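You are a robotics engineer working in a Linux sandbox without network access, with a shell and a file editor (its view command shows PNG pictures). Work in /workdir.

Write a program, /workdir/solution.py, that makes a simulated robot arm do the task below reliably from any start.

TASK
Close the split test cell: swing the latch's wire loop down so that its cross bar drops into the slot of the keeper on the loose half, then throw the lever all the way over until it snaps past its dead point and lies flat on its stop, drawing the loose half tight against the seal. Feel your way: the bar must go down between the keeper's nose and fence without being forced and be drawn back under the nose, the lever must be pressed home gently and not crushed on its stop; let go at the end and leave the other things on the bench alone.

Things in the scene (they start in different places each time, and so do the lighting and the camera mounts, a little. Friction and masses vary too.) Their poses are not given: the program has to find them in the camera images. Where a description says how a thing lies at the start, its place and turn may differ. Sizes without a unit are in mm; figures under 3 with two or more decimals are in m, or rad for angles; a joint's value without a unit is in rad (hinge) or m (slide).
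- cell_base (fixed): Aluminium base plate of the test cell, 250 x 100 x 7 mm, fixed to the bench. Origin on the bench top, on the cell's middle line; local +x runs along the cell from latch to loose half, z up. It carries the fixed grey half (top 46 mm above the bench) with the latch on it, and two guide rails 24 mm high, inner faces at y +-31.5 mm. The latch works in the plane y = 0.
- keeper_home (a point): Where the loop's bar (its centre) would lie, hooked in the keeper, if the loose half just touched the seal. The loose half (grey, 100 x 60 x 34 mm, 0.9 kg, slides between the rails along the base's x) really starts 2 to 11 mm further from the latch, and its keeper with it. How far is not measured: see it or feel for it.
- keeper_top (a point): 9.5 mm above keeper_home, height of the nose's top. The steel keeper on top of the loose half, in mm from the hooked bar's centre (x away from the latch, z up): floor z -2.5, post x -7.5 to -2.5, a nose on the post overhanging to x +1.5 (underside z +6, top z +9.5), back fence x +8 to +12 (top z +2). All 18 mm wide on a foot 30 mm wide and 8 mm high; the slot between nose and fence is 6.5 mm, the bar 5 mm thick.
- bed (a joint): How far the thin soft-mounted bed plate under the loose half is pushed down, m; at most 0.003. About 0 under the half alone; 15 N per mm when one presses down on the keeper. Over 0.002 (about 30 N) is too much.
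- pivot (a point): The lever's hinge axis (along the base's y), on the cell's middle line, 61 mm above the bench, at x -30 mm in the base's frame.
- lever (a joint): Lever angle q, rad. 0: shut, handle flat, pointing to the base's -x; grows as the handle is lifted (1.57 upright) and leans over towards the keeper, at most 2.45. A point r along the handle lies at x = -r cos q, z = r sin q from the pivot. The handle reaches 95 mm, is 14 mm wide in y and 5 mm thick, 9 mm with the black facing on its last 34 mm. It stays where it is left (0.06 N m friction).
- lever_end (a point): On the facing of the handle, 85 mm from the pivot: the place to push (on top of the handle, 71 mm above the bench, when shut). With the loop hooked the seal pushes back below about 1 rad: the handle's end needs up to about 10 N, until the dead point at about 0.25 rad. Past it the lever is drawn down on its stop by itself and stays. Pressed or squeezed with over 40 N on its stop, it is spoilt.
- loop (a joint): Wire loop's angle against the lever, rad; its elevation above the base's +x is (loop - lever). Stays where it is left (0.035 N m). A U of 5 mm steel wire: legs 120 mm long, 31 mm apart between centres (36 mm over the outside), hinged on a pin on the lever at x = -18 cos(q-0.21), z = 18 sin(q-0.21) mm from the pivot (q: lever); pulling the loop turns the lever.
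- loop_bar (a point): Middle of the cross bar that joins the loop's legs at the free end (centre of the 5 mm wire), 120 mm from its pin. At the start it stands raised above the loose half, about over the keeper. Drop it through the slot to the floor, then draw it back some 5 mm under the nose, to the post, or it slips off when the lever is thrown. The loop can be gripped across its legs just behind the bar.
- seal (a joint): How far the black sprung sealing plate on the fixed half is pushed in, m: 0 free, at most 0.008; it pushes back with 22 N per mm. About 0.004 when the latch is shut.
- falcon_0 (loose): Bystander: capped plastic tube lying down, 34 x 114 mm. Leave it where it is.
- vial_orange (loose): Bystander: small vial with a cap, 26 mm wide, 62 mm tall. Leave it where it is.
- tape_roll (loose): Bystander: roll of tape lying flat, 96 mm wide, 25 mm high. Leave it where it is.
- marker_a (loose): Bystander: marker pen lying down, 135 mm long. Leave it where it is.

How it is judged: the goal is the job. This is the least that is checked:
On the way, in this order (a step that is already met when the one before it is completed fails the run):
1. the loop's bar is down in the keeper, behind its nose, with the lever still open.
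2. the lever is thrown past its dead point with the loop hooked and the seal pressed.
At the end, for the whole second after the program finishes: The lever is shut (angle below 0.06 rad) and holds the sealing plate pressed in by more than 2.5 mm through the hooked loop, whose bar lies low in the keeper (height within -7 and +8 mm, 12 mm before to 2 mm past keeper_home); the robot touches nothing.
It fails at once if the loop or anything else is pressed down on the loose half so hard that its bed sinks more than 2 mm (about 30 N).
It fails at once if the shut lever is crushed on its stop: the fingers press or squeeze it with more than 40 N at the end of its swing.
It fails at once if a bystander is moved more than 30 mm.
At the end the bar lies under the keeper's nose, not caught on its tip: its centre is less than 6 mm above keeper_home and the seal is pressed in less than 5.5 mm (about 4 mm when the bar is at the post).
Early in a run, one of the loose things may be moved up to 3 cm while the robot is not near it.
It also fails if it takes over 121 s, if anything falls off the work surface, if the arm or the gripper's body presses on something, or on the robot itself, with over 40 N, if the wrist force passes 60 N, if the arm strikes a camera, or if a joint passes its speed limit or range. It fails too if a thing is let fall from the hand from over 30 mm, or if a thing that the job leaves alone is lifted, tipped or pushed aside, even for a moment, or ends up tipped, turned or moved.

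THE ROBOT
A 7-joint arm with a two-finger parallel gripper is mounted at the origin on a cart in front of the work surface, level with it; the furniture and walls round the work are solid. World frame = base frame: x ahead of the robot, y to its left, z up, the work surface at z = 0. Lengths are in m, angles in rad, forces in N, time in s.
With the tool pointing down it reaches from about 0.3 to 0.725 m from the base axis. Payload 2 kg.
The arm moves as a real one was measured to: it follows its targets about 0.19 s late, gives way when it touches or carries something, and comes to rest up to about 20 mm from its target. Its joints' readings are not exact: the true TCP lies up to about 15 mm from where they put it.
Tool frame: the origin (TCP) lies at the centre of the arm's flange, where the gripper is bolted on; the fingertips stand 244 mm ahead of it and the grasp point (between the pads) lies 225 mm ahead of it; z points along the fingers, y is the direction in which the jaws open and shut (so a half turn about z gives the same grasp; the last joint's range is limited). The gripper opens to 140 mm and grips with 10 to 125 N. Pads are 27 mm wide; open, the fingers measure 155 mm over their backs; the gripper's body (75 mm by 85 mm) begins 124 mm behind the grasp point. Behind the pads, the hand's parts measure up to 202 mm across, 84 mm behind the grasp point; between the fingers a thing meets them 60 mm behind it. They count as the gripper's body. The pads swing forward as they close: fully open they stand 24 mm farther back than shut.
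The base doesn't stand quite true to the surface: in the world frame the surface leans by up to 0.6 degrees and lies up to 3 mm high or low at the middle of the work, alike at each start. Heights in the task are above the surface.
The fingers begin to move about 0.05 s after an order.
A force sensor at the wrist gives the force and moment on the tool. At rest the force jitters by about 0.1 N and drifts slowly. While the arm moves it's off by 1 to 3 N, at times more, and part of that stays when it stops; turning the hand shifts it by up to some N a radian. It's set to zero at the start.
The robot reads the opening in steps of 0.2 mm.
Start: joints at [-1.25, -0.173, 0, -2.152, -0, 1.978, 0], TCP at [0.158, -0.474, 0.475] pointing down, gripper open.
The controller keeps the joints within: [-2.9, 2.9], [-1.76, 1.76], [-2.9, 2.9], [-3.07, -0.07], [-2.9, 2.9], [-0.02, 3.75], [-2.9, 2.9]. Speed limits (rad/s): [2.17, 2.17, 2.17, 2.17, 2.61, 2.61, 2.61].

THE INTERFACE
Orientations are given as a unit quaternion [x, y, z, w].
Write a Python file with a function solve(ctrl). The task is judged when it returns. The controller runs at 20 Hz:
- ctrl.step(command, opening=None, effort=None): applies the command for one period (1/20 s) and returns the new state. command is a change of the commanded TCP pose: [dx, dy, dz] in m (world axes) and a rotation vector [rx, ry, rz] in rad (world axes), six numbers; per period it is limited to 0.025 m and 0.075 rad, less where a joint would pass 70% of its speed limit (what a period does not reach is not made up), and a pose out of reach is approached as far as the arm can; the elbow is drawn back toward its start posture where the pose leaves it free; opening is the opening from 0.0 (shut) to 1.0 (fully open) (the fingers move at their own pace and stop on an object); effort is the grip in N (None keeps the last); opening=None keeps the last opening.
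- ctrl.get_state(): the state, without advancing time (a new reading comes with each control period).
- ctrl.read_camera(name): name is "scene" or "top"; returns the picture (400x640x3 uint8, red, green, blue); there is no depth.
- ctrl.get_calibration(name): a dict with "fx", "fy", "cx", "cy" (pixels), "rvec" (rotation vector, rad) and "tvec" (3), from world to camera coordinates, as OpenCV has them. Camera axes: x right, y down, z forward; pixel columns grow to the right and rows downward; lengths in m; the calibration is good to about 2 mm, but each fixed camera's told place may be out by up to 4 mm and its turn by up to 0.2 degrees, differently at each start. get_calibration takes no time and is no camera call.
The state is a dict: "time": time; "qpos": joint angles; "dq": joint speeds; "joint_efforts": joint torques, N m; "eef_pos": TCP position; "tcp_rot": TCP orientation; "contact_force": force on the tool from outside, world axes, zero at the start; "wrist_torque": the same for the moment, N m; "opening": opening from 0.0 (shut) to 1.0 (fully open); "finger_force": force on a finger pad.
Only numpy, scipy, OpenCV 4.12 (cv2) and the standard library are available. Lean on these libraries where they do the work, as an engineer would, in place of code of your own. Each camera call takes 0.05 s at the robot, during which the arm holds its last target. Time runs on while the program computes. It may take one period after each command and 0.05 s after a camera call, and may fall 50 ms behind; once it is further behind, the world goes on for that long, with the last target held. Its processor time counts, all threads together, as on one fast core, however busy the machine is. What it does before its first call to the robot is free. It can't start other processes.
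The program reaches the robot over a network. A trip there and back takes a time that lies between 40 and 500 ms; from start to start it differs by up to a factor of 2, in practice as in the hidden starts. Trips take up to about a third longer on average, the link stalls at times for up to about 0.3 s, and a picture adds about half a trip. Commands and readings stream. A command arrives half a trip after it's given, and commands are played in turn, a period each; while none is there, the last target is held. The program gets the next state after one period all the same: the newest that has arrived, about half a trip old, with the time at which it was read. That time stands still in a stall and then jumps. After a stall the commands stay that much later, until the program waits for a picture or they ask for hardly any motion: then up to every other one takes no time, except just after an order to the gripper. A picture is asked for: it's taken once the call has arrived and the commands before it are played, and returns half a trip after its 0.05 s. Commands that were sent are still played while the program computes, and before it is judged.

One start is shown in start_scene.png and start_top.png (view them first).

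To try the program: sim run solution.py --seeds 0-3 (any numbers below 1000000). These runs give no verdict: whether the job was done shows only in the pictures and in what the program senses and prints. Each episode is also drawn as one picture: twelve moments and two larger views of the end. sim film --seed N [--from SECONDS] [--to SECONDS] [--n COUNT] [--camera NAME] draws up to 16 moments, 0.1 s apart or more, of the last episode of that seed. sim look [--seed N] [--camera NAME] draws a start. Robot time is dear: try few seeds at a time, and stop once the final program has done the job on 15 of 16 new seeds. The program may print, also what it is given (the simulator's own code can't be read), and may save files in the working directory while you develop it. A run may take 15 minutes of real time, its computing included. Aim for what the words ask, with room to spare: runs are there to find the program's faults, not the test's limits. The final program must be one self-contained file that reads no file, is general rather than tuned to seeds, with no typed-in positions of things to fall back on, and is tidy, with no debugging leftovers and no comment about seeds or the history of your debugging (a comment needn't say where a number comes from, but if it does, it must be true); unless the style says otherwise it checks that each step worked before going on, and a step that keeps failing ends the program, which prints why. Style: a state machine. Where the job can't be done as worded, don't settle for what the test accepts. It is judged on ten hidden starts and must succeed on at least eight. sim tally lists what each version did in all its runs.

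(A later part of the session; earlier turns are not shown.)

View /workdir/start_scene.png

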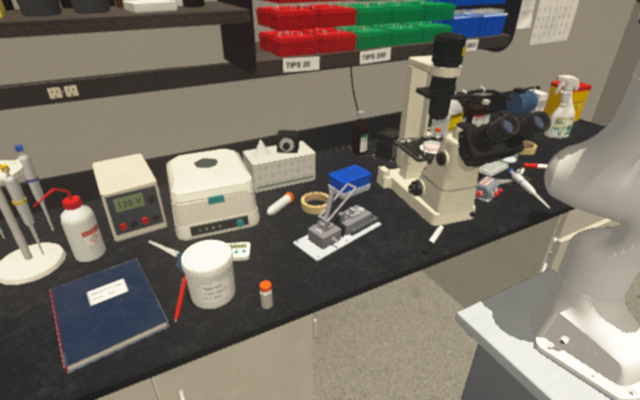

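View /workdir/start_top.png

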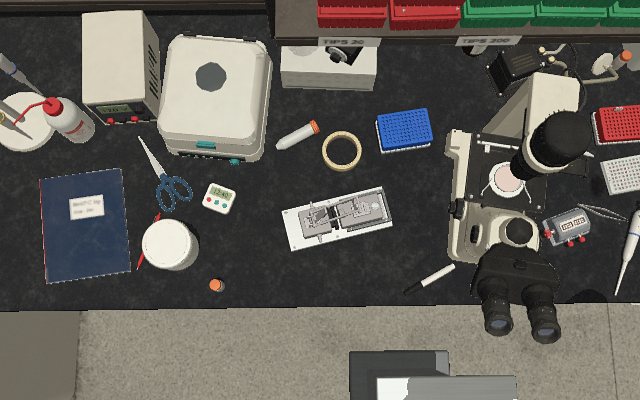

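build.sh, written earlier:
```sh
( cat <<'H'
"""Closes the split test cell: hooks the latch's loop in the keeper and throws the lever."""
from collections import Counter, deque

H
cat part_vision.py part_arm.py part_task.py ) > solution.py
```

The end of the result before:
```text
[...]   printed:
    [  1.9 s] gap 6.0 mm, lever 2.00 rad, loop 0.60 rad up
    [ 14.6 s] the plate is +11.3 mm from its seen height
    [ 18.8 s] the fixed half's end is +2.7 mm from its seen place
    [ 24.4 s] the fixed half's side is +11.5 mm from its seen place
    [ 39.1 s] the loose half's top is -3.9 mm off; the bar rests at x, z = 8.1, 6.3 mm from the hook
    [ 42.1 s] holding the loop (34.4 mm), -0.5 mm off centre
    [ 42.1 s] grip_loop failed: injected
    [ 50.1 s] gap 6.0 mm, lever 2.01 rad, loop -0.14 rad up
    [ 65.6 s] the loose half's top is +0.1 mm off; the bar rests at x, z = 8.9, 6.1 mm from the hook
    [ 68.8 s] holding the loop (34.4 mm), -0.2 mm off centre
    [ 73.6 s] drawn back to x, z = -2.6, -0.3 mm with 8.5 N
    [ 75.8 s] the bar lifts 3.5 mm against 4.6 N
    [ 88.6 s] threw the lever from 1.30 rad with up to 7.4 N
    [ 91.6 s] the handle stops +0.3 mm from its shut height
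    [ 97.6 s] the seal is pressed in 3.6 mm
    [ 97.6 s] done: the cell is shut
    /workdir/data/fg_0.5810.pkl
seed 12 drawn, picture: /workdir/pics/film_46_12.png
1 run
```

```bash
cd /workdir; cp solution.py /tmp/s.py; sh build.sh; cmp solution.py /tmp/s.py && md5sum solution.py; sim tally | tail -30; sim run solution.py --seeds 200-207 | tee fin1.txt
```

```text
b94b52ed730be80150567eb5b44464e2  solution.py
version 1, grab.py: 8 runs, on seeds 0-7; peak wrist force 0 N, highest fall 0 mm, largest shift of a thing to be left alone 0 mm
version 2, exp1.py: 1 runs, on seeds 0; peak wrist force 17 N, highest fall 0 mm, largest shift of a thing to be left alone 0 mm
version 3, dev.py: 11 runs, on seeds 0-5,8-11; peak wrist force 14 N, highest fall 0 mm, largest shift of a thing to be left alone 15 mm
version 4, dev_m9.py: 2 runs, on seeds 6; peak wrist force 16 N, highest fall 0 mm, largest shift of a thing to be left alone 16 mm
version 5, dev_p8.py: 1 runs, on seeds 7; peak wrist force 15 N, highest fall 0 mm, largest shift of a thing to be left alone 10 mm
version 6, grab2.py: 22 runs, on seeds 100-121; peak wrist force 0 N, highest fall 0 mm, largest shift of a thing to be left alone 0 mm
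version 7, dev_g.py: 1 runs, on seeds 12; peak wrist force 10 N, highest fall 0 mm, largest shift of a thing to be left alone 10 mm
The program as it stands hasn't run.
seed 200: ran (78.68 s, 0.62 s of it while the program computed)
  peaks (forces smoothed over 0.04 s; joint_speed as a share of its limit): {'wrist_N': 10.07, 'joint_speed': 0.29}
  printed:
    [  2.0 s] gap 7.6 mm, lever 1.75 rad, loop 0.70 rad up
    [ 14.1 s] the plate is +8.9 mm from its seen height
    [ 17.8 s] the fixed half's end is -3.7 mm from its seen place
    [ 22.8 s] the fixed half's side is +12.5 mm from its seen place
    [ 37.3 s] the loose half's top is -3.3 mm off; the bar rests at x, z = 2.7, 10.7 mm from the hook
    [ 40.8 s] holding the loop (34.4 mm), -1.6 mm off centre
    [ 49.0 s] the bar is lowered to x, z = 6.3, 5.9 mm from the hook
    [ 53.8 s] drawn back to x, z = -5.2, -0.2 mm with 8.7 N
    [ 56.0 s] the bar lifts 3.6 mm against 5.0 N
    [ 68.6 s] threw the lever from 1.18 rad with up to 7.2 N
    [ 71.5 s] the handle stops +0.5 mm from its shut height
    [ 77.1 s] the seal is pressed in 3.6 mm
    [ 77.1 s] done: the cell is shut
seed 201: ran (72.06 s, 0.59 s of it while the program computed)
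  peaks (forces smoothed over 0.04 s; joint_speed as a share of its limit): {'wrist_N': 9.62, 'joint_speed': 0.29}
  printed:
    [  1.8 s] gap 8.6 mm, lever 2.00 rad, loop 0.62 rad up
    [ 14.2 s] the plate is +8.8 mm from its seen height
    [ 18.3 s] the fixed half's end is +5.1 mm from its seen place
    [ 23.9 s] the fixed half's side is +9.8 mm from its seen place
    [ 39.0 s] the loose half's top is -2.4 mm off; the bar rests at x, z = 5.7, 6.3 mm from the hook
    [ 42.0 s] holding the loop (34.4 mm), -1.7 mm off centre
    [ 46.8 s] drawn back to x, z = -4.4, -0.7 mm with 8.8 N
    [ 49.0 s] the bar lifts 3.8 mm against 5.4 N
    [ 62.1 s] threw the lever from 1.34 rad with up to 7.2 N
    [ 65.1 s] the handle stops +0.3 mm from its shut height
    [ 70.5 s] the seal is pressed in 3.4 mm
    [ 70.5 s] done: the cell is shut
seed 202: ran (77.22 s, 0.63 s of it while the program computed)
  peaks (forces smoothed over 0.04 s; joint_speed as a share of its limit): {'wrist_N': 10.93, 'joint_speed': 0.31}
  printed:
    [  2.0 s] gap 5.7 mm, lever 1.80 rad, loop 0.80 rad up
    [ 14.6 s] the plate is +9.5 mm from its seen height
    [ 18.6 s] the fixed half's end is +1.6 mm from its seen place
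    [ 24.7 s] the fixed half's side is +7.4 mm from its seen place
    [ 39.1 s] the loose half's top is -2.5 mm off; the bar rests at x, z = 5.0, 6.3 mm from the hook
    [ 42.2 s] holding the loop (34.4 mm), -1.8 mm off centre
    [ 46.9 s] the bar is lowered to x, z = 6.7, 4.4 mm from the hook
    [ 51.7 s] drawn back to x, z = -3.3, -0.8 mm with 10.1 N
    [ 53.9 s] the bar lifts 4.0 mm against 4.4 N
    [ 66.8 s] threw the lever from 1.26 rad with up to 7.5 N
    [ 70.0 s] the handle stops +0.3 mm from its shut height
    [ 75.7 s] the seal is pressed in 3.1 mm
    [ 75.7 s] done: the cell is shut
seed 203: ran (69.56 s, 0.61 s of it while the program computed)
  peaks (forces smoothed over 0.04 s; joint_speed as a share of its limit): {'wrist_N': 10.33, 'joint_speed': 0.32}
  printed:
    [  1.4 s] gap 5.7 mm, lever 1.95 rad, loop 0.64 rad up
    [ 13.7 s] the plate is +10.0 mm from its seen height
    [ 17.8 s] the fixed half's end is +4.8 mm from its seen place
    [ 22.6 s] the fixed half's side is +13.6 mm from its seen place
    [ 37.3 s] the loose half's top is -3.7 mm off; the bar rests at x, z = 7.5, 6.3 mm from the hook
    [ 40.1 s] holding the loop (34.4 mm), -1.6 mm off centre
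    [ 45.0 s] drawn back to x, z = -3.7, -0.3 mm with 9.3 N
    [ 47.1 s] the bar lifts 3.6 mm against 4.4 N
    [ 59.8 s] threw the lever from 1.21 rad with up to 7.0 N
    [ 62.5 s] the handle stops +0.4 mm from its shut height
    [ 68.1 s] the seal is pressed in 3.5 mm
    [ 68.1 s] done: the cell is shut
seed 204: ran (78.48 s, 0.68 s of it while the program computed)
  peaks (forces smoothed over 0.04 s; joint_speed as a share of its limit): {'wrist_N': 12.31, 'joint_speed': 0.31}
  printed:
    [  1.8 s] gap 2.5 mm, lever 2.02 rad, loop 0.54 rad up
    [ 14.3 s] the plate is +9.5 mm from its seen height
    [ 18.1 s] the fixed half's end is -2.3 mm from its seen place
    [ 23.9 s] the fixed half's side is +7.1 mm from its seen place
    [ 38.5 s] the loose half's top is -3.8 mm off; the bar rests at x, z = 12.1, 6.3 mm from the hook
    [ 41.5 s] holding the loop (34.4 mm), -1.1 mm off centre
    [ 48.9 s] the bar is lowered to x, z = 6.3, 5.0 mm from the hook
    [ 53.6 s] drawn back to x, z = -2.4, -0.4 mm with 11.5 N
    [ 55.9 s] the bar lifts 4.0 mm against 4.8 N
    [ 68.5 s] threw the lever from 1.20 rad with up to 7.3 N
    [ 71.4 s] the handle stops +0.4 mm from its shut height
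    [ 77.0 s] the seal is pressed in 3.9 mm
    [ 77.0 s] done: the cell is shut
seed 205: ran (78.13 s, 0.71 s of it while the program computed)
  peaks (forces smoothed over 0.04 s; joint_speed as a share of its limit): {'wrist_N': 10.22, 'joint_speed': 0.33}
  printed:
    [  2.0 s] gap 6.5 mm, lever 1.85 rad, loop 0.78 rad up
    [ 14.5 s] the plate is +10.1 mm from its seen height
    [ 18.4 s] the fixed half's end is -0.6 mm from its seen place
    [ 24.0 s] the fixed half's side is +12.3 mm from its seen place
    [ 38.7 s] the loose half's top is -3.7 mm off; the bar rests at x, z = 4.9, 6.3 mm from the hook
    [ 41.8 s] holding the loop (34.4 mm), -1.1 mm off centre
    [ 47.5 s] the bar is lowered to x, z = 6.4, 5.1 mm from the hook
    [ 52.2 s] drawn back to x, z = -4.0, -0.5 mm with 9.2 N
    [ 54.5 s] the bar lifts 3.7 mm against 5.0 N
    [ 67.6 s] threw the lever from 1.25 rad with up to 7.3 N
    [ 70.8 s] the handle stops +0.4 mm from its shut height
    [ 76.6 s] the seal is pressed in 3.7 mm
    [ 76.6 s] done: the cell is shut
seed 206: ran (78.23 s, 0.67 s of it while the program computed)
  peaks (forces smoothed over 0.04 s; joint_speed as a share of its limit): {'wrist_N': 10.18, 'joint_speed': 0.31}
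  printed:
    [  1.8 s] gap 9.6 mm, lever 1.91 rad, loop 0.68 rad up
    [ 14.4 s] the plate is +9.6 mm from its seen height
    [ 18.1 s] the fixed half's end is -2.5 mm from its seen place
    [ 23.4 s] the fixed half's side is +12.5 mm from its seen place
    [ 37.7 s] the loose half's top is -3.5 mm off; the bar rests at x, z = 3.6, 10.4 mm from the hook
    [ 40.8 s] holding the loop (34.7 mm), -1.7 mm off centre
    [ 48.4 s] the bar is lowered to x, z = 7.2, 5.4 mm from the hook
    [ 53.2 s] drawn back to x, z = -6.1, -0.6 mm with 9.6 N
    [ 55.4 s] the bar lifts 3.9 mm against 4.8 N
    [ 68.3 s] threw the lever from 1.35 rad with up to 7.4 N
    [ 71.1 s] the handle stops +0.4 mm from its shut height
    [ 76.7 s] the seal is pressed in 4.3 mm
    [ 76.7 s] done: the cell is shut
seed 207: ran (79.14 s, 0.76 s of it while the program computed)
  peaks (forces smoothed over 0.04 s; joint_speed as a share of its limit): {'wrist_N': 10.74, 'joint_speed': 0.29}
  printed:
    [  2.0 s] gap 9.9 mm, lever 1.94 rad, loop 0.70 rad up
    [ 14.6 s] the plate is +8.0 mm from its seen height
    [ 18.5 s] the fixed half's end is -0.2 mm from its seen place
    [ 23.5 s] the fixed half's side is +13.0 mm from its seen place
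    [ 38.6 s] the loose half's top is -2.4 mm off; the bar rests at x, z = 3.3, 6.1 mm from the hook
    [ 41.7 s] holding the loop (34.7 mm), -2.0 mm off centre
    [ 48.8 s] the bar is lowered to x, z = 6.8, 4.3 mm from the hook
    [ 53.6 s] drawn back to x, z = -4.4, -0.7 mm with 9.3 N
    [ 55.8 s] the bar lifts 3.8 mm against 5.9 N
    [ 69.2 s] threw the lever from 1.43 rad with up to 7.4 N
    [ 72.2 s] the handle stops +0.5 mm from its shut height
    [ 77.6 s] the seal is pressed in 3.5 mm
    [ 77.6 s] done: the cell is shut
seed 200 drawn, picture: /workdir/pics/film_54_200.png
seed 201 drawn, picture: /workdir/pics/film_54_201.png
seed 202 drawn, picture: /workdir/pics/film_54_202.png
seed 203 drawn, picture: /workdir/pics/film_54_203.png
seed 204 drawn, picture: /workdir/pics/film_54_204.png
seed 205 drawn, picture: /workdir/pics/film_54_205.png
seed 206 drawn, picture: /workdir/pics/film_54_206.png
seed 207 drawn, picture: /workdir/pics/film_54_207.png
8 run
```

```bash
cd /workdir; python3 - <<'E'
import pickle,cv2,numpy as np
o=[]
for f in ['fm9_0.5091','fp8_0.5168','fg_0.5810','r_0.4626','r_0.5552','r_0.4685']:
    P=[p[1] for p in pickle.load(open('data/%s.pkl'%f,'rb'))['pics'] if p[0]=='top']
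    a,b=P[0].mean(2),P[-1].mean(2);im=np.dstack([b,b,a]).astype('u1')[70:330,150:480];im=cv2.resize(im,None,fx=2,fy=2);cv2.putText(im,f,(5,20),0,.6,(0,255,255));o.append(im)
cv2.imwrite('z.png',np.vstack([np.hstack(o[:3]),np.hstack(o[3:])]))
E
sim tally | tail -2
```

View /workdir/z.png

```text
version 7, dev_g.py: 1 runs, on seeds 12; peak wrist force 10 N, highest fall 0 mm, largest shift of a thing to be left alone 10 mm
version 8, solution.py as it stands: 8 runs, on seeds 200-207; peak wrist force 12 N, highest fall 0 mm, largest shift of a thing to be left alone 15 mm
```

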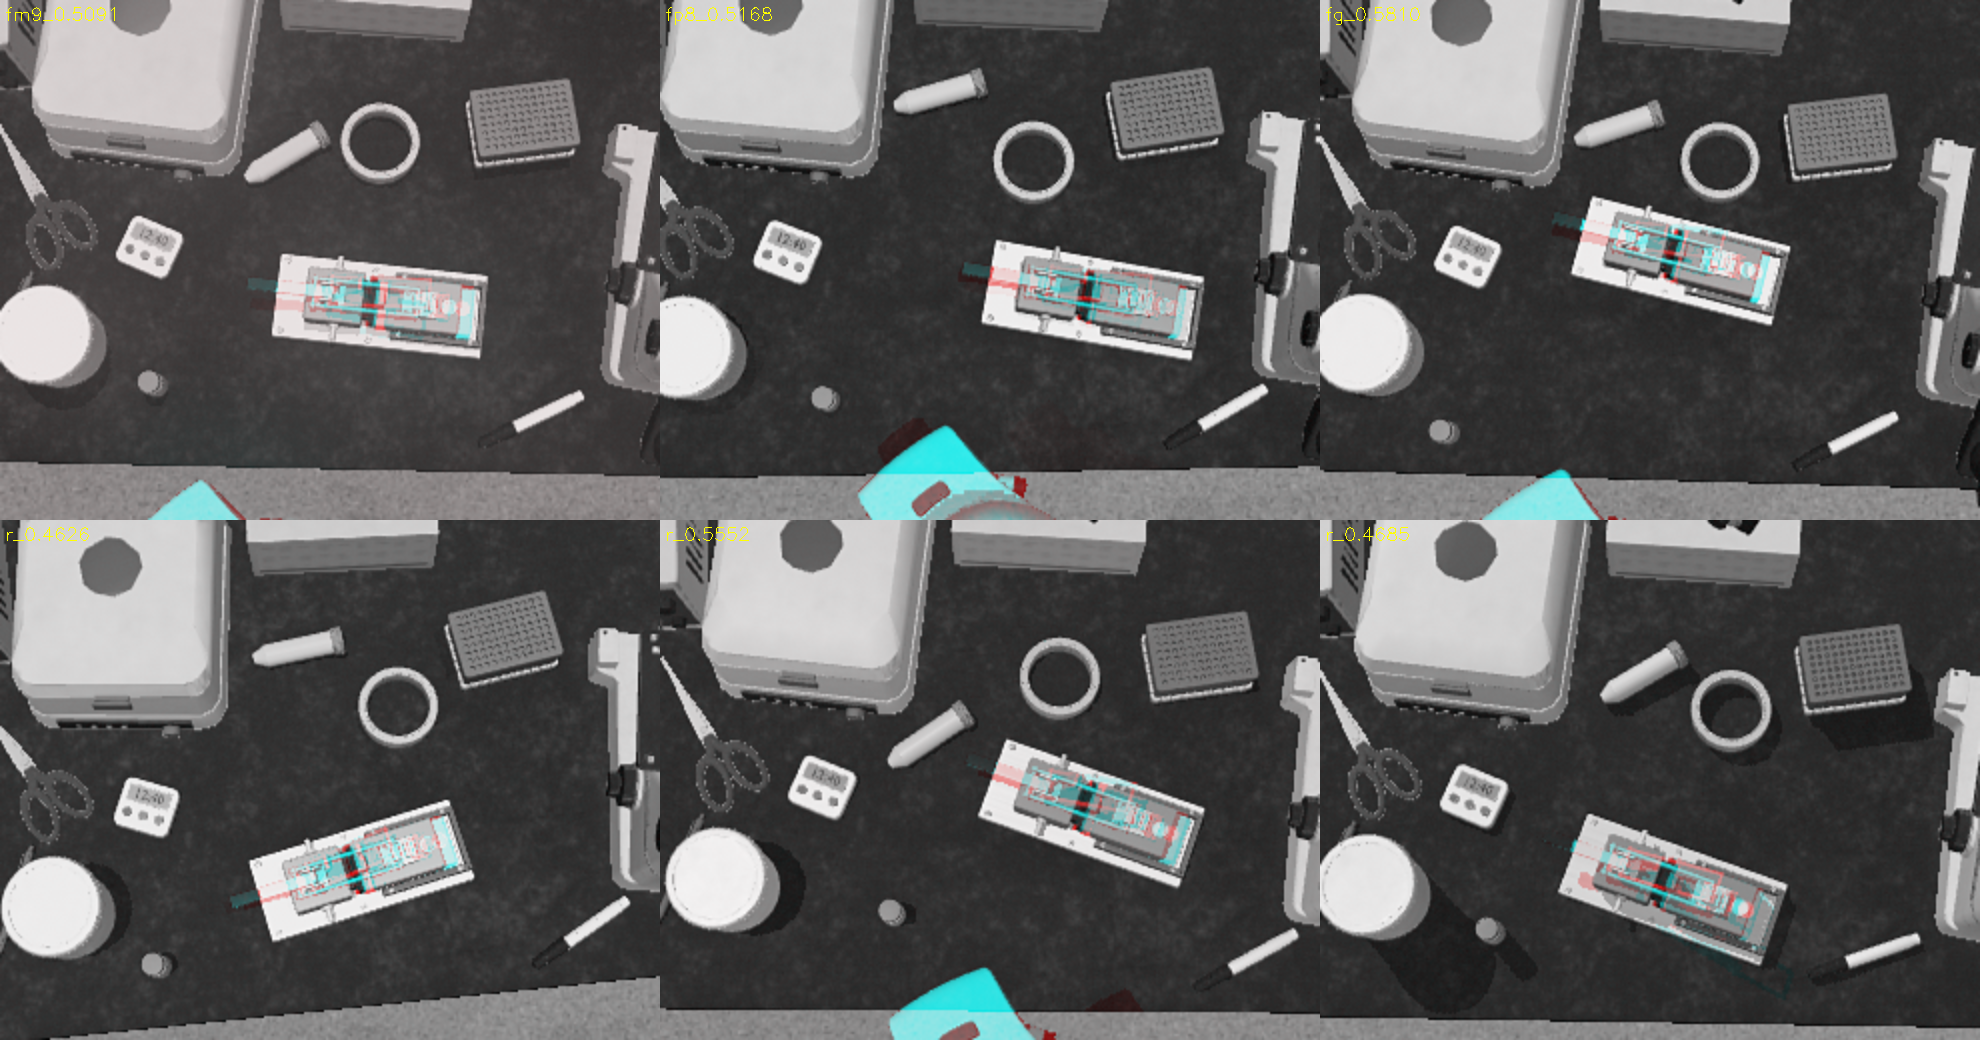

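```bash
cd /workdir; sim run solution.py --seeds 208-215 > fin2.txt; grep -E "^seed.*ran|peaks|fail|giving|rests|lowered|lifts|stops|pressed|done|Error" fin2.txt; sim tally | tail -1; md5sum solution.py
python3 - <<'E'
import cv2,glob,numpy as np
o=[]
for s in range(200,216):
    im=cv2.imread(sorted(glob.glob('pics/film_*_%d.png'%s))[-1])[675:]
    t=np.hstack([im[130:330,190:470],im[130:330,790:1010]]);t=cv2.convertScaleAbs(t,alpha=1.4);cv2.putText(t,str(s),(4,16),0,.6,(0,255,255));o.append(t)
cv2.imwrite('z.png',cv2.resize(np.vstack([np.hstack(o[i:i+2]) for i in range(0,8,2)]),None,fx=2,fy=2,interpolation=cv2.INTER_CUBIC))
cv2.imwrite('z2.png',cv2.resize(np.vstack([np.hstack(o[i:i+2]) for i in range(8,16,2)]),None,fx=2,fy=2,interpolation=cv2.INTER_CUBIC))
E
```

View /workdir/z.png

View /workdir/z2.png

```text
seed 208: ran (78.38 s, 0.69 s of it while the program computed)
  peaks (forces smoothed over 0.04 s; joint_speed as a share of its limit): {'wrist_N': 9.5, 'joint_speed': 0.29}
    [ 37.8 s] the loose half's top is -3.0 mm off; the bar rests at x, z = 0.7, 11.1 mm from the hook
    [ 48.7 s] the bar is lowered to x, z = 5.9, 5.7 mm from the hook
    [ 55.7 s] the bar lifts 3.8 mm against 5.0 N
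    [ 71.5 s] the handle stops +0.5 mm from its shut height
    [ 76.9 s] the seal is pressed in 4.4 mm
    [ 76.9 s] done: the cell is shut
seed 209: ran (70.46 s, 0.72 s of it while the program computed)
  peaks (forces smoothed over 0.04 s; joint_speed as a share of its limit): {'wrist_N': 12.09, 'joint_speed': 0.29}
    [ 37.4 s] the loose half's top is -4.2 mm off; the bar rests at x, z = 6.6, 6.5 mm from the hook
    [ 47.5 s] the bar lifts 3.9 mm against 4.4 N
    [ 63.2 s] the handle stops +0.5 mm from its shut height
    [ 68.9 s] the seal is pressed in 4.6 mm
    [ 68.9 s] done: the cell is shut
seed 210: ran (77.44 s, 0.61 s of it while the program computed)
  peaks (forces smoothed over 0.04 s; joint_speed as a share of its limit): {'wrist_N': 12.81, 'joint_speed': 0.29}
    [ 38.2 s] the loose half's top is -2.5 mm off; the bar rests at x, z = 11.6, 6.3 mm from the hook
    [ 48.2 s] the bar is lowered to x, z = 7.1, 4.3 mm from the hook
    [ 55.2 s] the bar lifts 4.3 mm against 5.2 N
    [ 70.6 s] the handle stops +0.5 mm from its shut height
    [ 75.9 s] the seal is pressed in 3.8 mm
    [ 75.9 s] done: the cell is shut
seed 211: ran (69.68 s, 0.61 s of it while the program computed)
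  peaks (forces smoothed over 0.04 s; joint_speed as a share of its limit): {'wrist_N': 11.78, 'joint_speed': 0.32}
    [ 37.0 s] the loose half's top is -2.5 mm off; the bar rests at x, z = 5.2, 6.2 mm from the hook
    [ 47.0 s] the bar lifts 4.1 mm against 3.8 N
    [ 62.8 s] the handle stops +0.3 mm from its shut height
    [ 68.2 s] the seal is pressed in 4.3 mm
    [ 68.2 s] done: the cell is shut
seed 212: ran (71.1 s, 0.52 s of it while the program computed)
  peaks (forces smoothed over 0.04 s; joint_speed as a share of its limit): {'wrist_N': 12.28, 'joint_speed': 0.3}
    [ 38.8 s] the loose half's top is -2.1 mm off; the bar rests at x, z = 7.0, 6.3 mm from the hook
    [ 48.9 s] the bar lifts 4.1 mm against 4.1 N
    [ 64.3 s] the handle stops +0.4 mm from its shut height
    [ 69.5 s] the seal is pressed in 4.2 mm
    [ 69.5 s] done: the cell is shut
seed 213: ran (77.72 s, 0.68 s of it while the program computed)
  peaks (forces smoothed over 0.04 s; joint_speed as a share of its limit): {'wrist_N': 10.65, 'joint_speed': 0.31}
    [ 39.5 s] the loose half's top is -3.0 mm off; the bar rests at x, z = 4.7, 6.3 mm from the hook
    [ 47.3 s] the bar is lowered to x, z = 6.4, 4.2 mm from the hook
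    [ 54.3 s] the bar lifts 3.9 mm against 4.8 N
    [ 70.4 s] the handle stops +0.5 mm from its shut height
    [ 76.2 s] the seal is pressed in 3.3 mm
    [ 76.2 s] done: the cell is shut
seed 214: ran (74.85 s, 0.54 s of it while the program computed)
  peaks (forces smoothed over 0.04 s; joint_speed as a share of its limit): {'wrist_N': 10.37, 'joint_speed': 0.3}
    [ 37.3 s] the loose half's top is -2.0 mm off; the bar rests at x, z = 4.9, 6.3 mm from the hook
    [ 45.3 s] the bar is lowered to x, z = 5.9, 4.6 mm from the hook
    [ 52.3 s] the bar lifts 3.9 mm against 5.8 N
    [ 68.1 s] the handle stops +0.4 mm from its shut height
    [ 73.4 s] the seal is pressed in 3.3 mm
    [ 73.4 s] done: the cell is shut
seed 215: ran (70.2 s, 0.66 s of it while the program computed)
  peaks (forces smoothed over 0.04 s; joint_speed as a share of its limit): {'wrist_N': 10.22, 'joint_speed': 0.29}
    [ 37.7 s] the loose half's top is -2.3 mm off; the bar rests at x, z = 7.3, 6.2 mm from the hook
    [ 47.6 s] the bar lifts 3.9 mm against 4.9 N
    [ 63.4 s] the handle stops +0.4 mm from its shut height
    [ 68.7 s] the seal is pressed in 3.9 mm
    [ 68.7 s] done: the cell is shut
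version 8, solution.py as it stands: 16 runs, on seeds 200-215; peak wrist force 13 N, highest fall 0 mm, largest shift of a thing to be left alone 15 mm
b94b52ed730be80150567eb5b44464e2  solution.py
```

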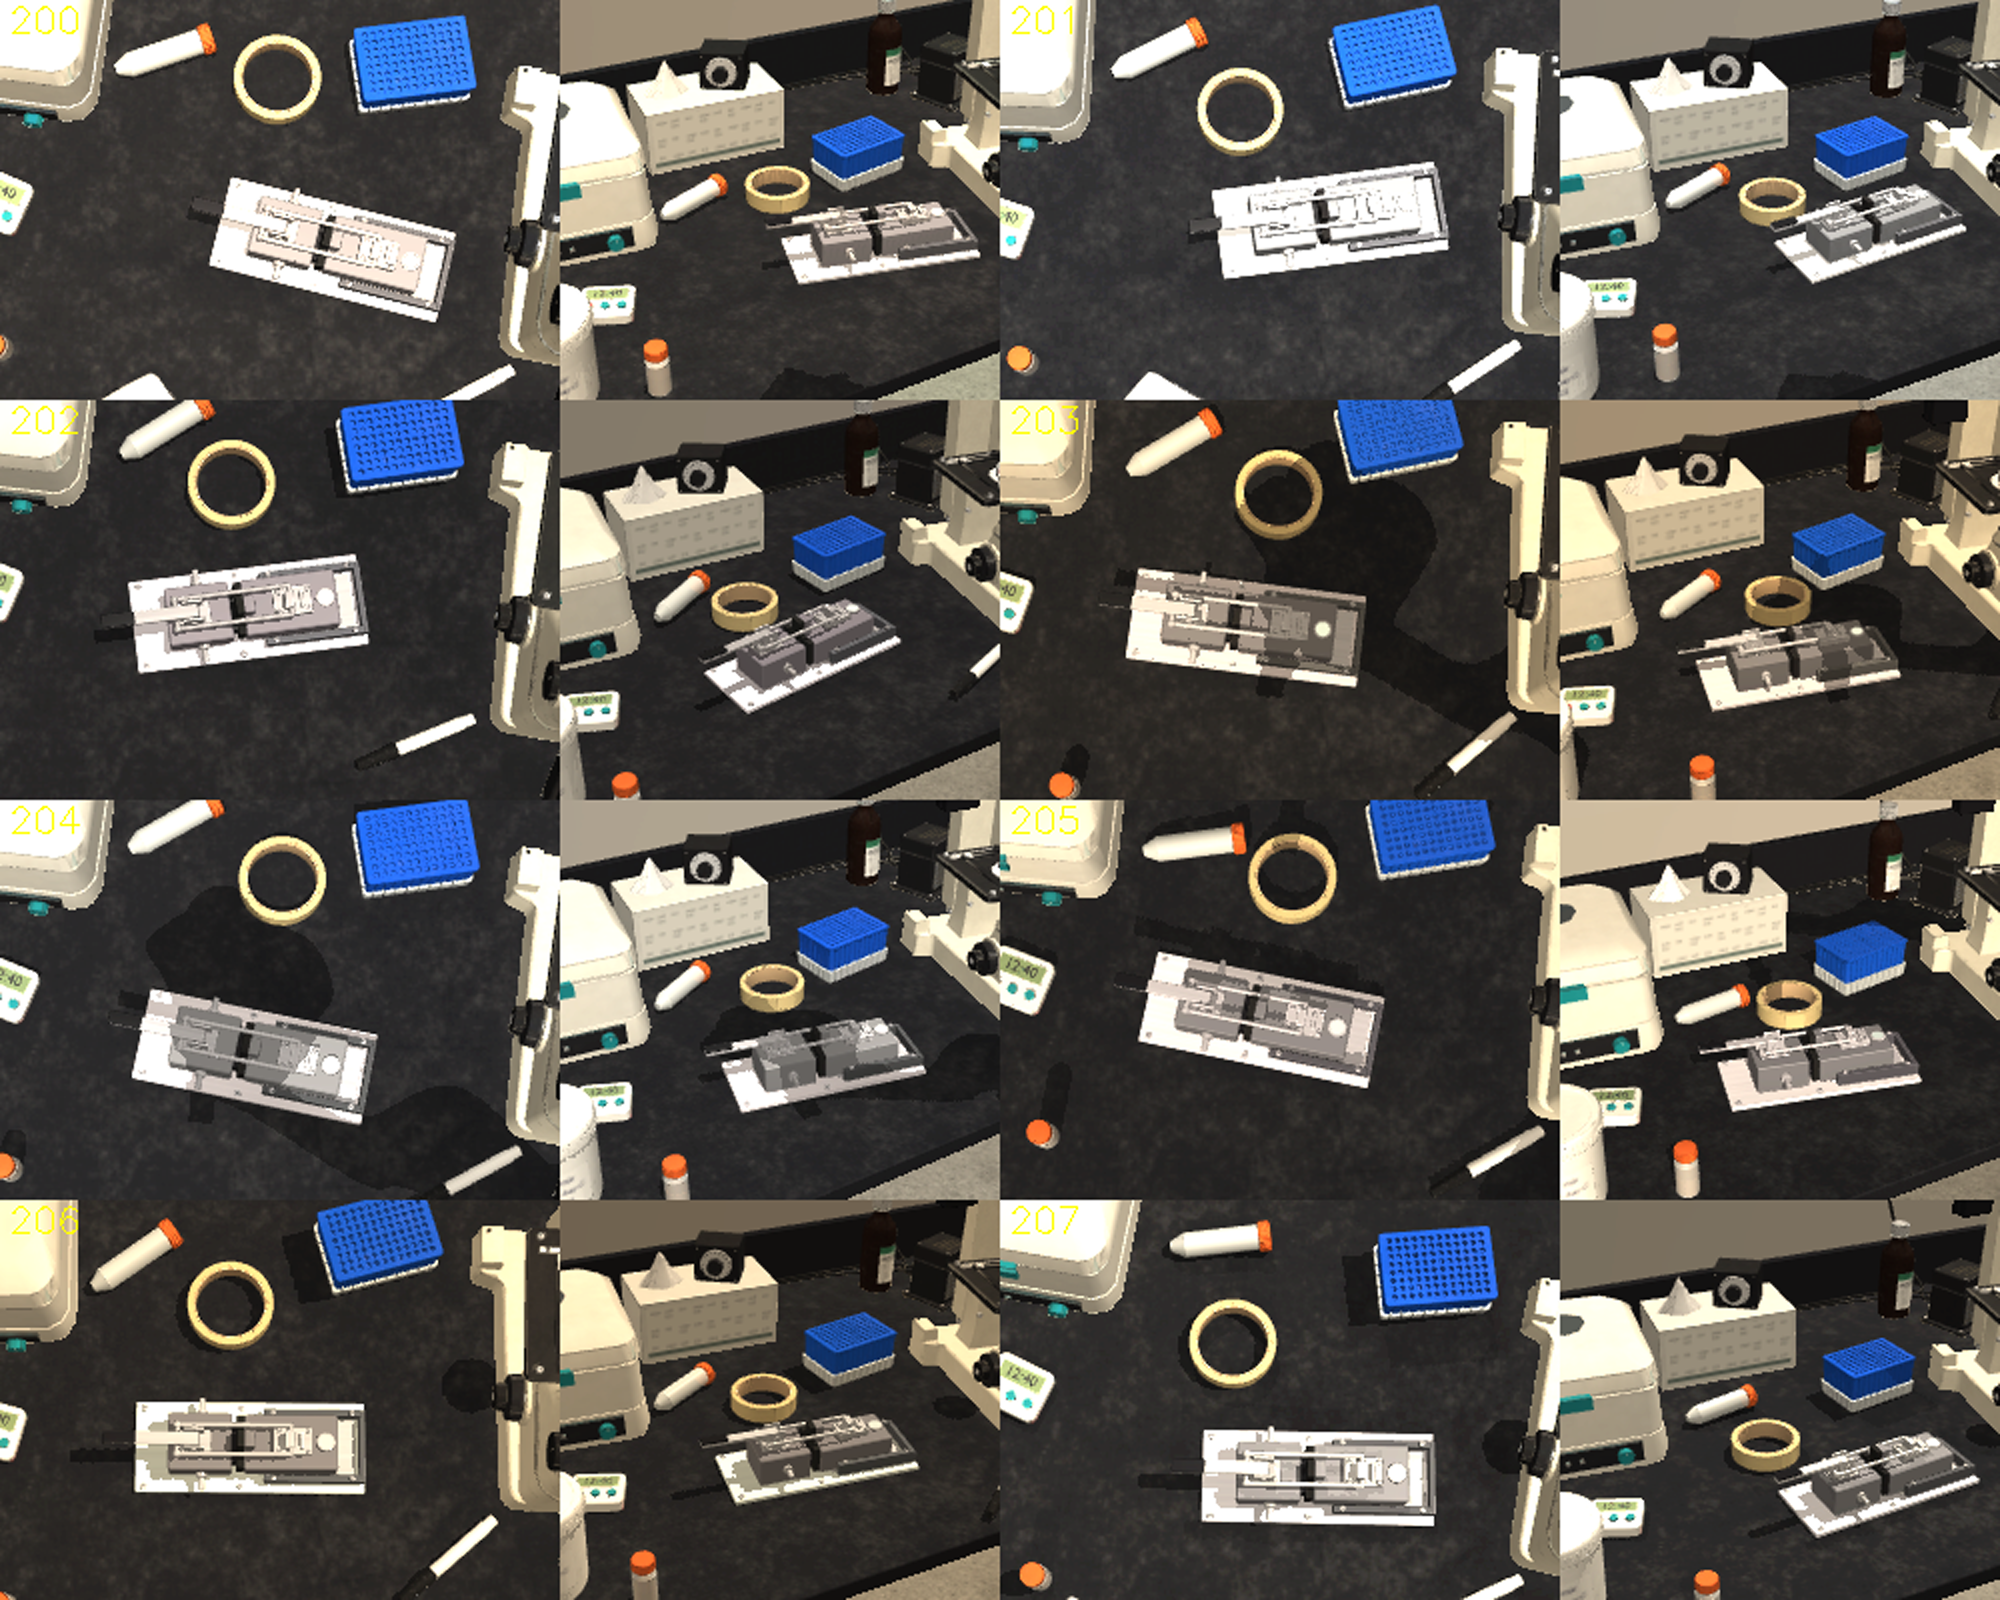

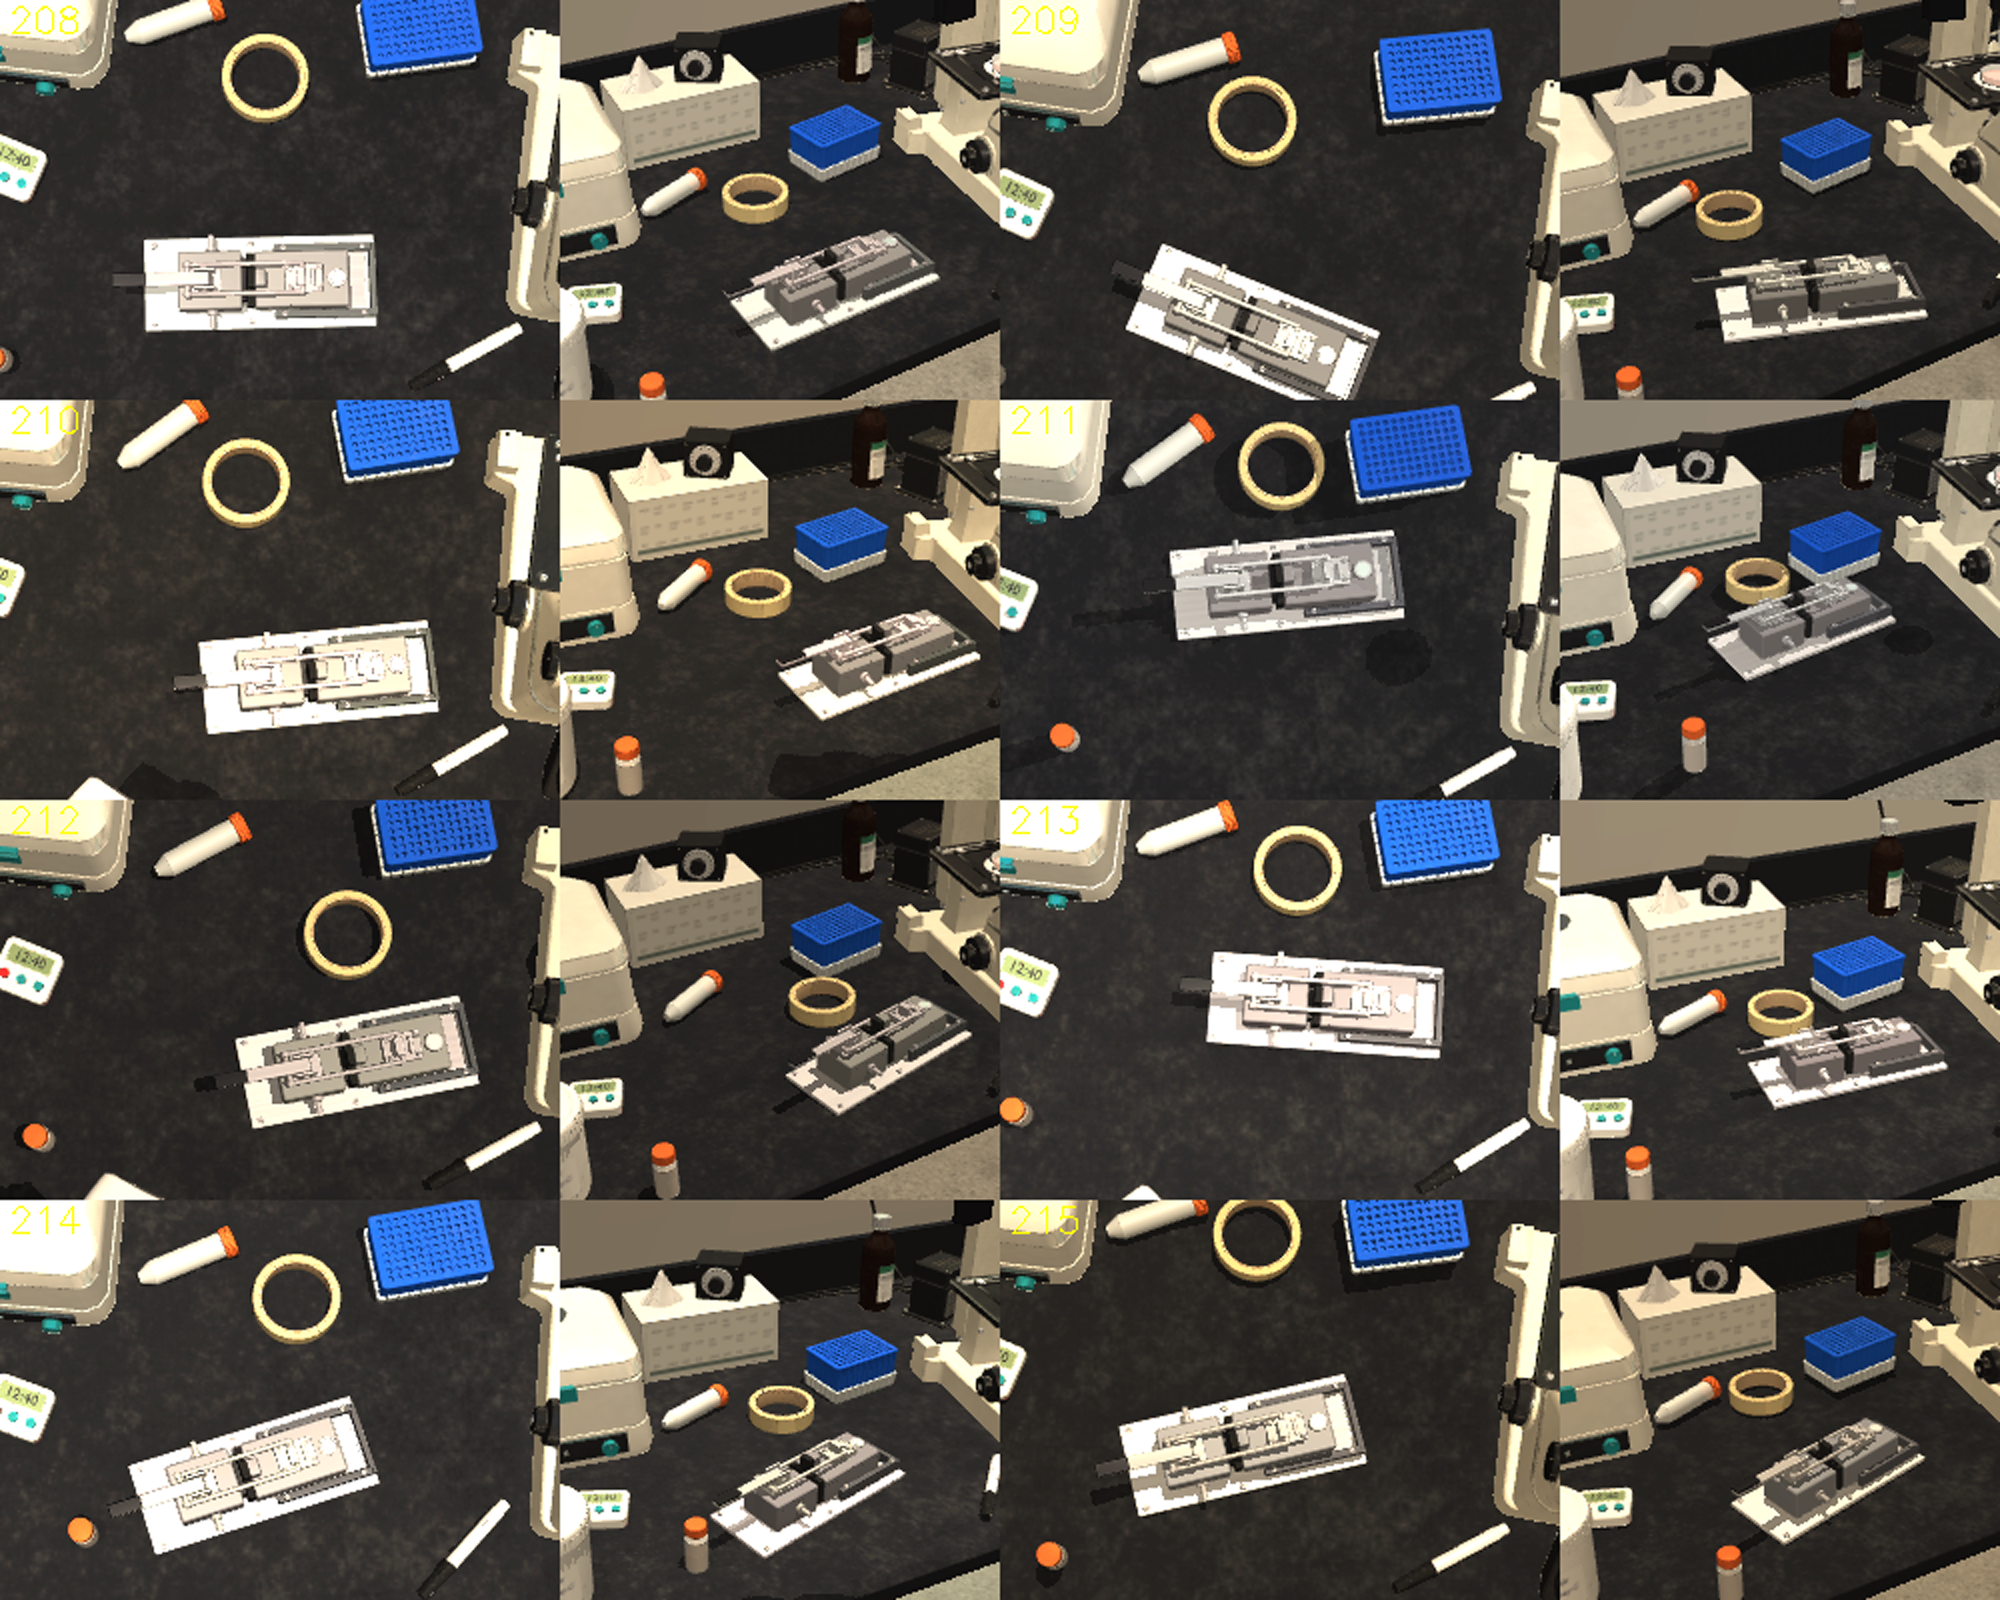

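```bash
cd /workdir; f=$(sim film --seed 214 --from 0 --to 74 --n 2 --camera top | grep -o '/workdir/.*png'); cp $f /tmp/a.png; g=$(sim film --seed 214 --from 10 --to 24 --n 6 --camera scene | grep -o '/workdir/.*png'); cp $g /tmp/b.png
mkdir -p dev; for x in *.py *.sh *.txt z*.png data __pycache__; do [ "$x" != solution.py ] && mv $x dev/; done; ls; md5sum solution.py; grep -nE "open\(|seed|pickle" solution.py; grep -c failed dev/fin1.txt dev/fin2.txt
```

View /tmp/a.png

View /tmp/b.png

```text
dev
pics
solution.py
start_scene.png
start_top.png
b94b52ed730be80150567eb5b44464e2  solution.py
dev/fin1.txt:0
dev/fin2.txt:0
mv: cannot stat '__pycache__': No such file or directory
```

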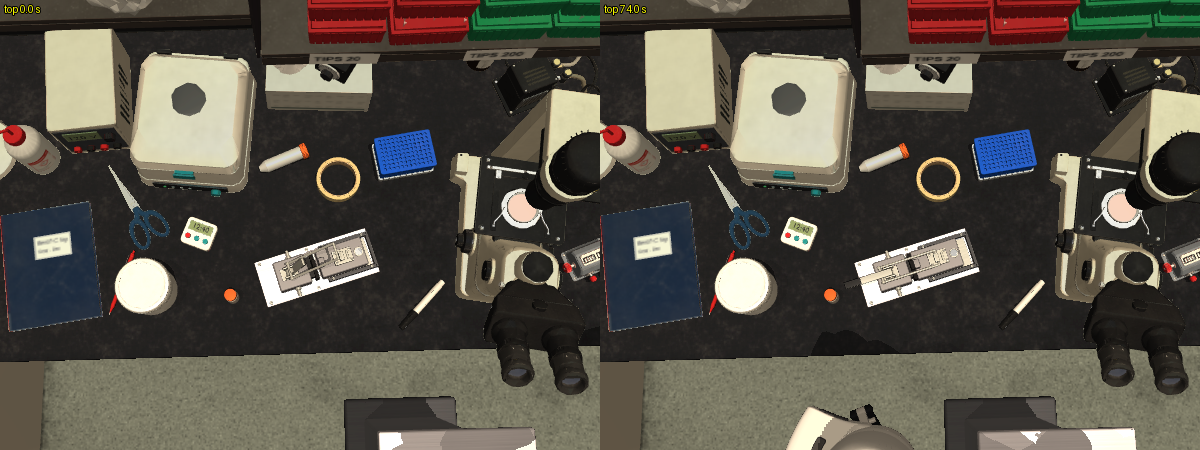

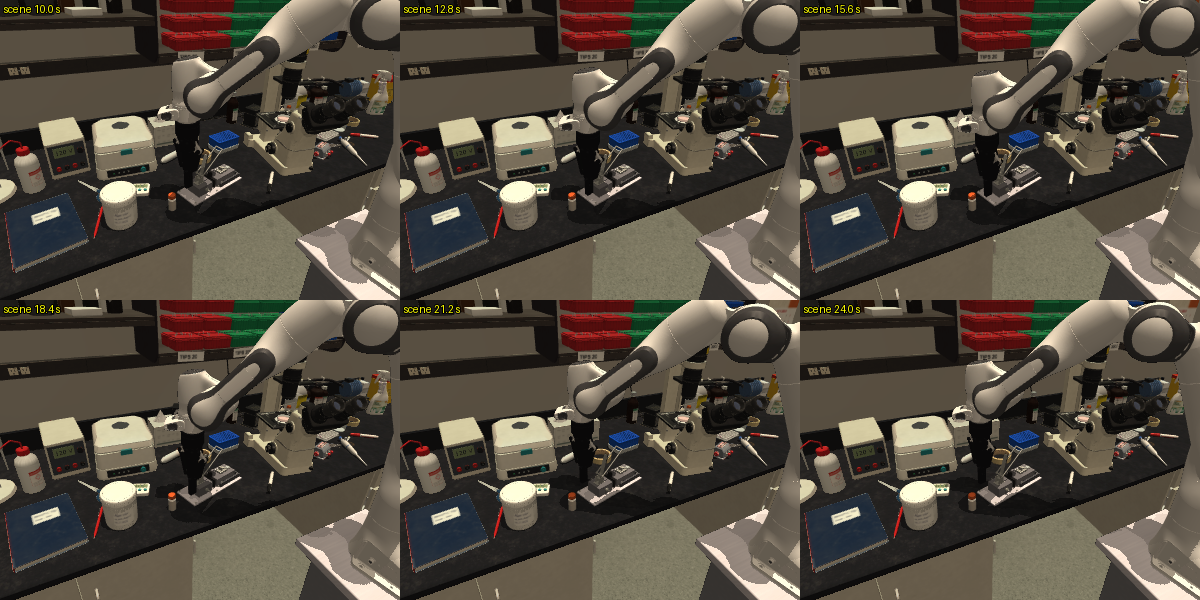

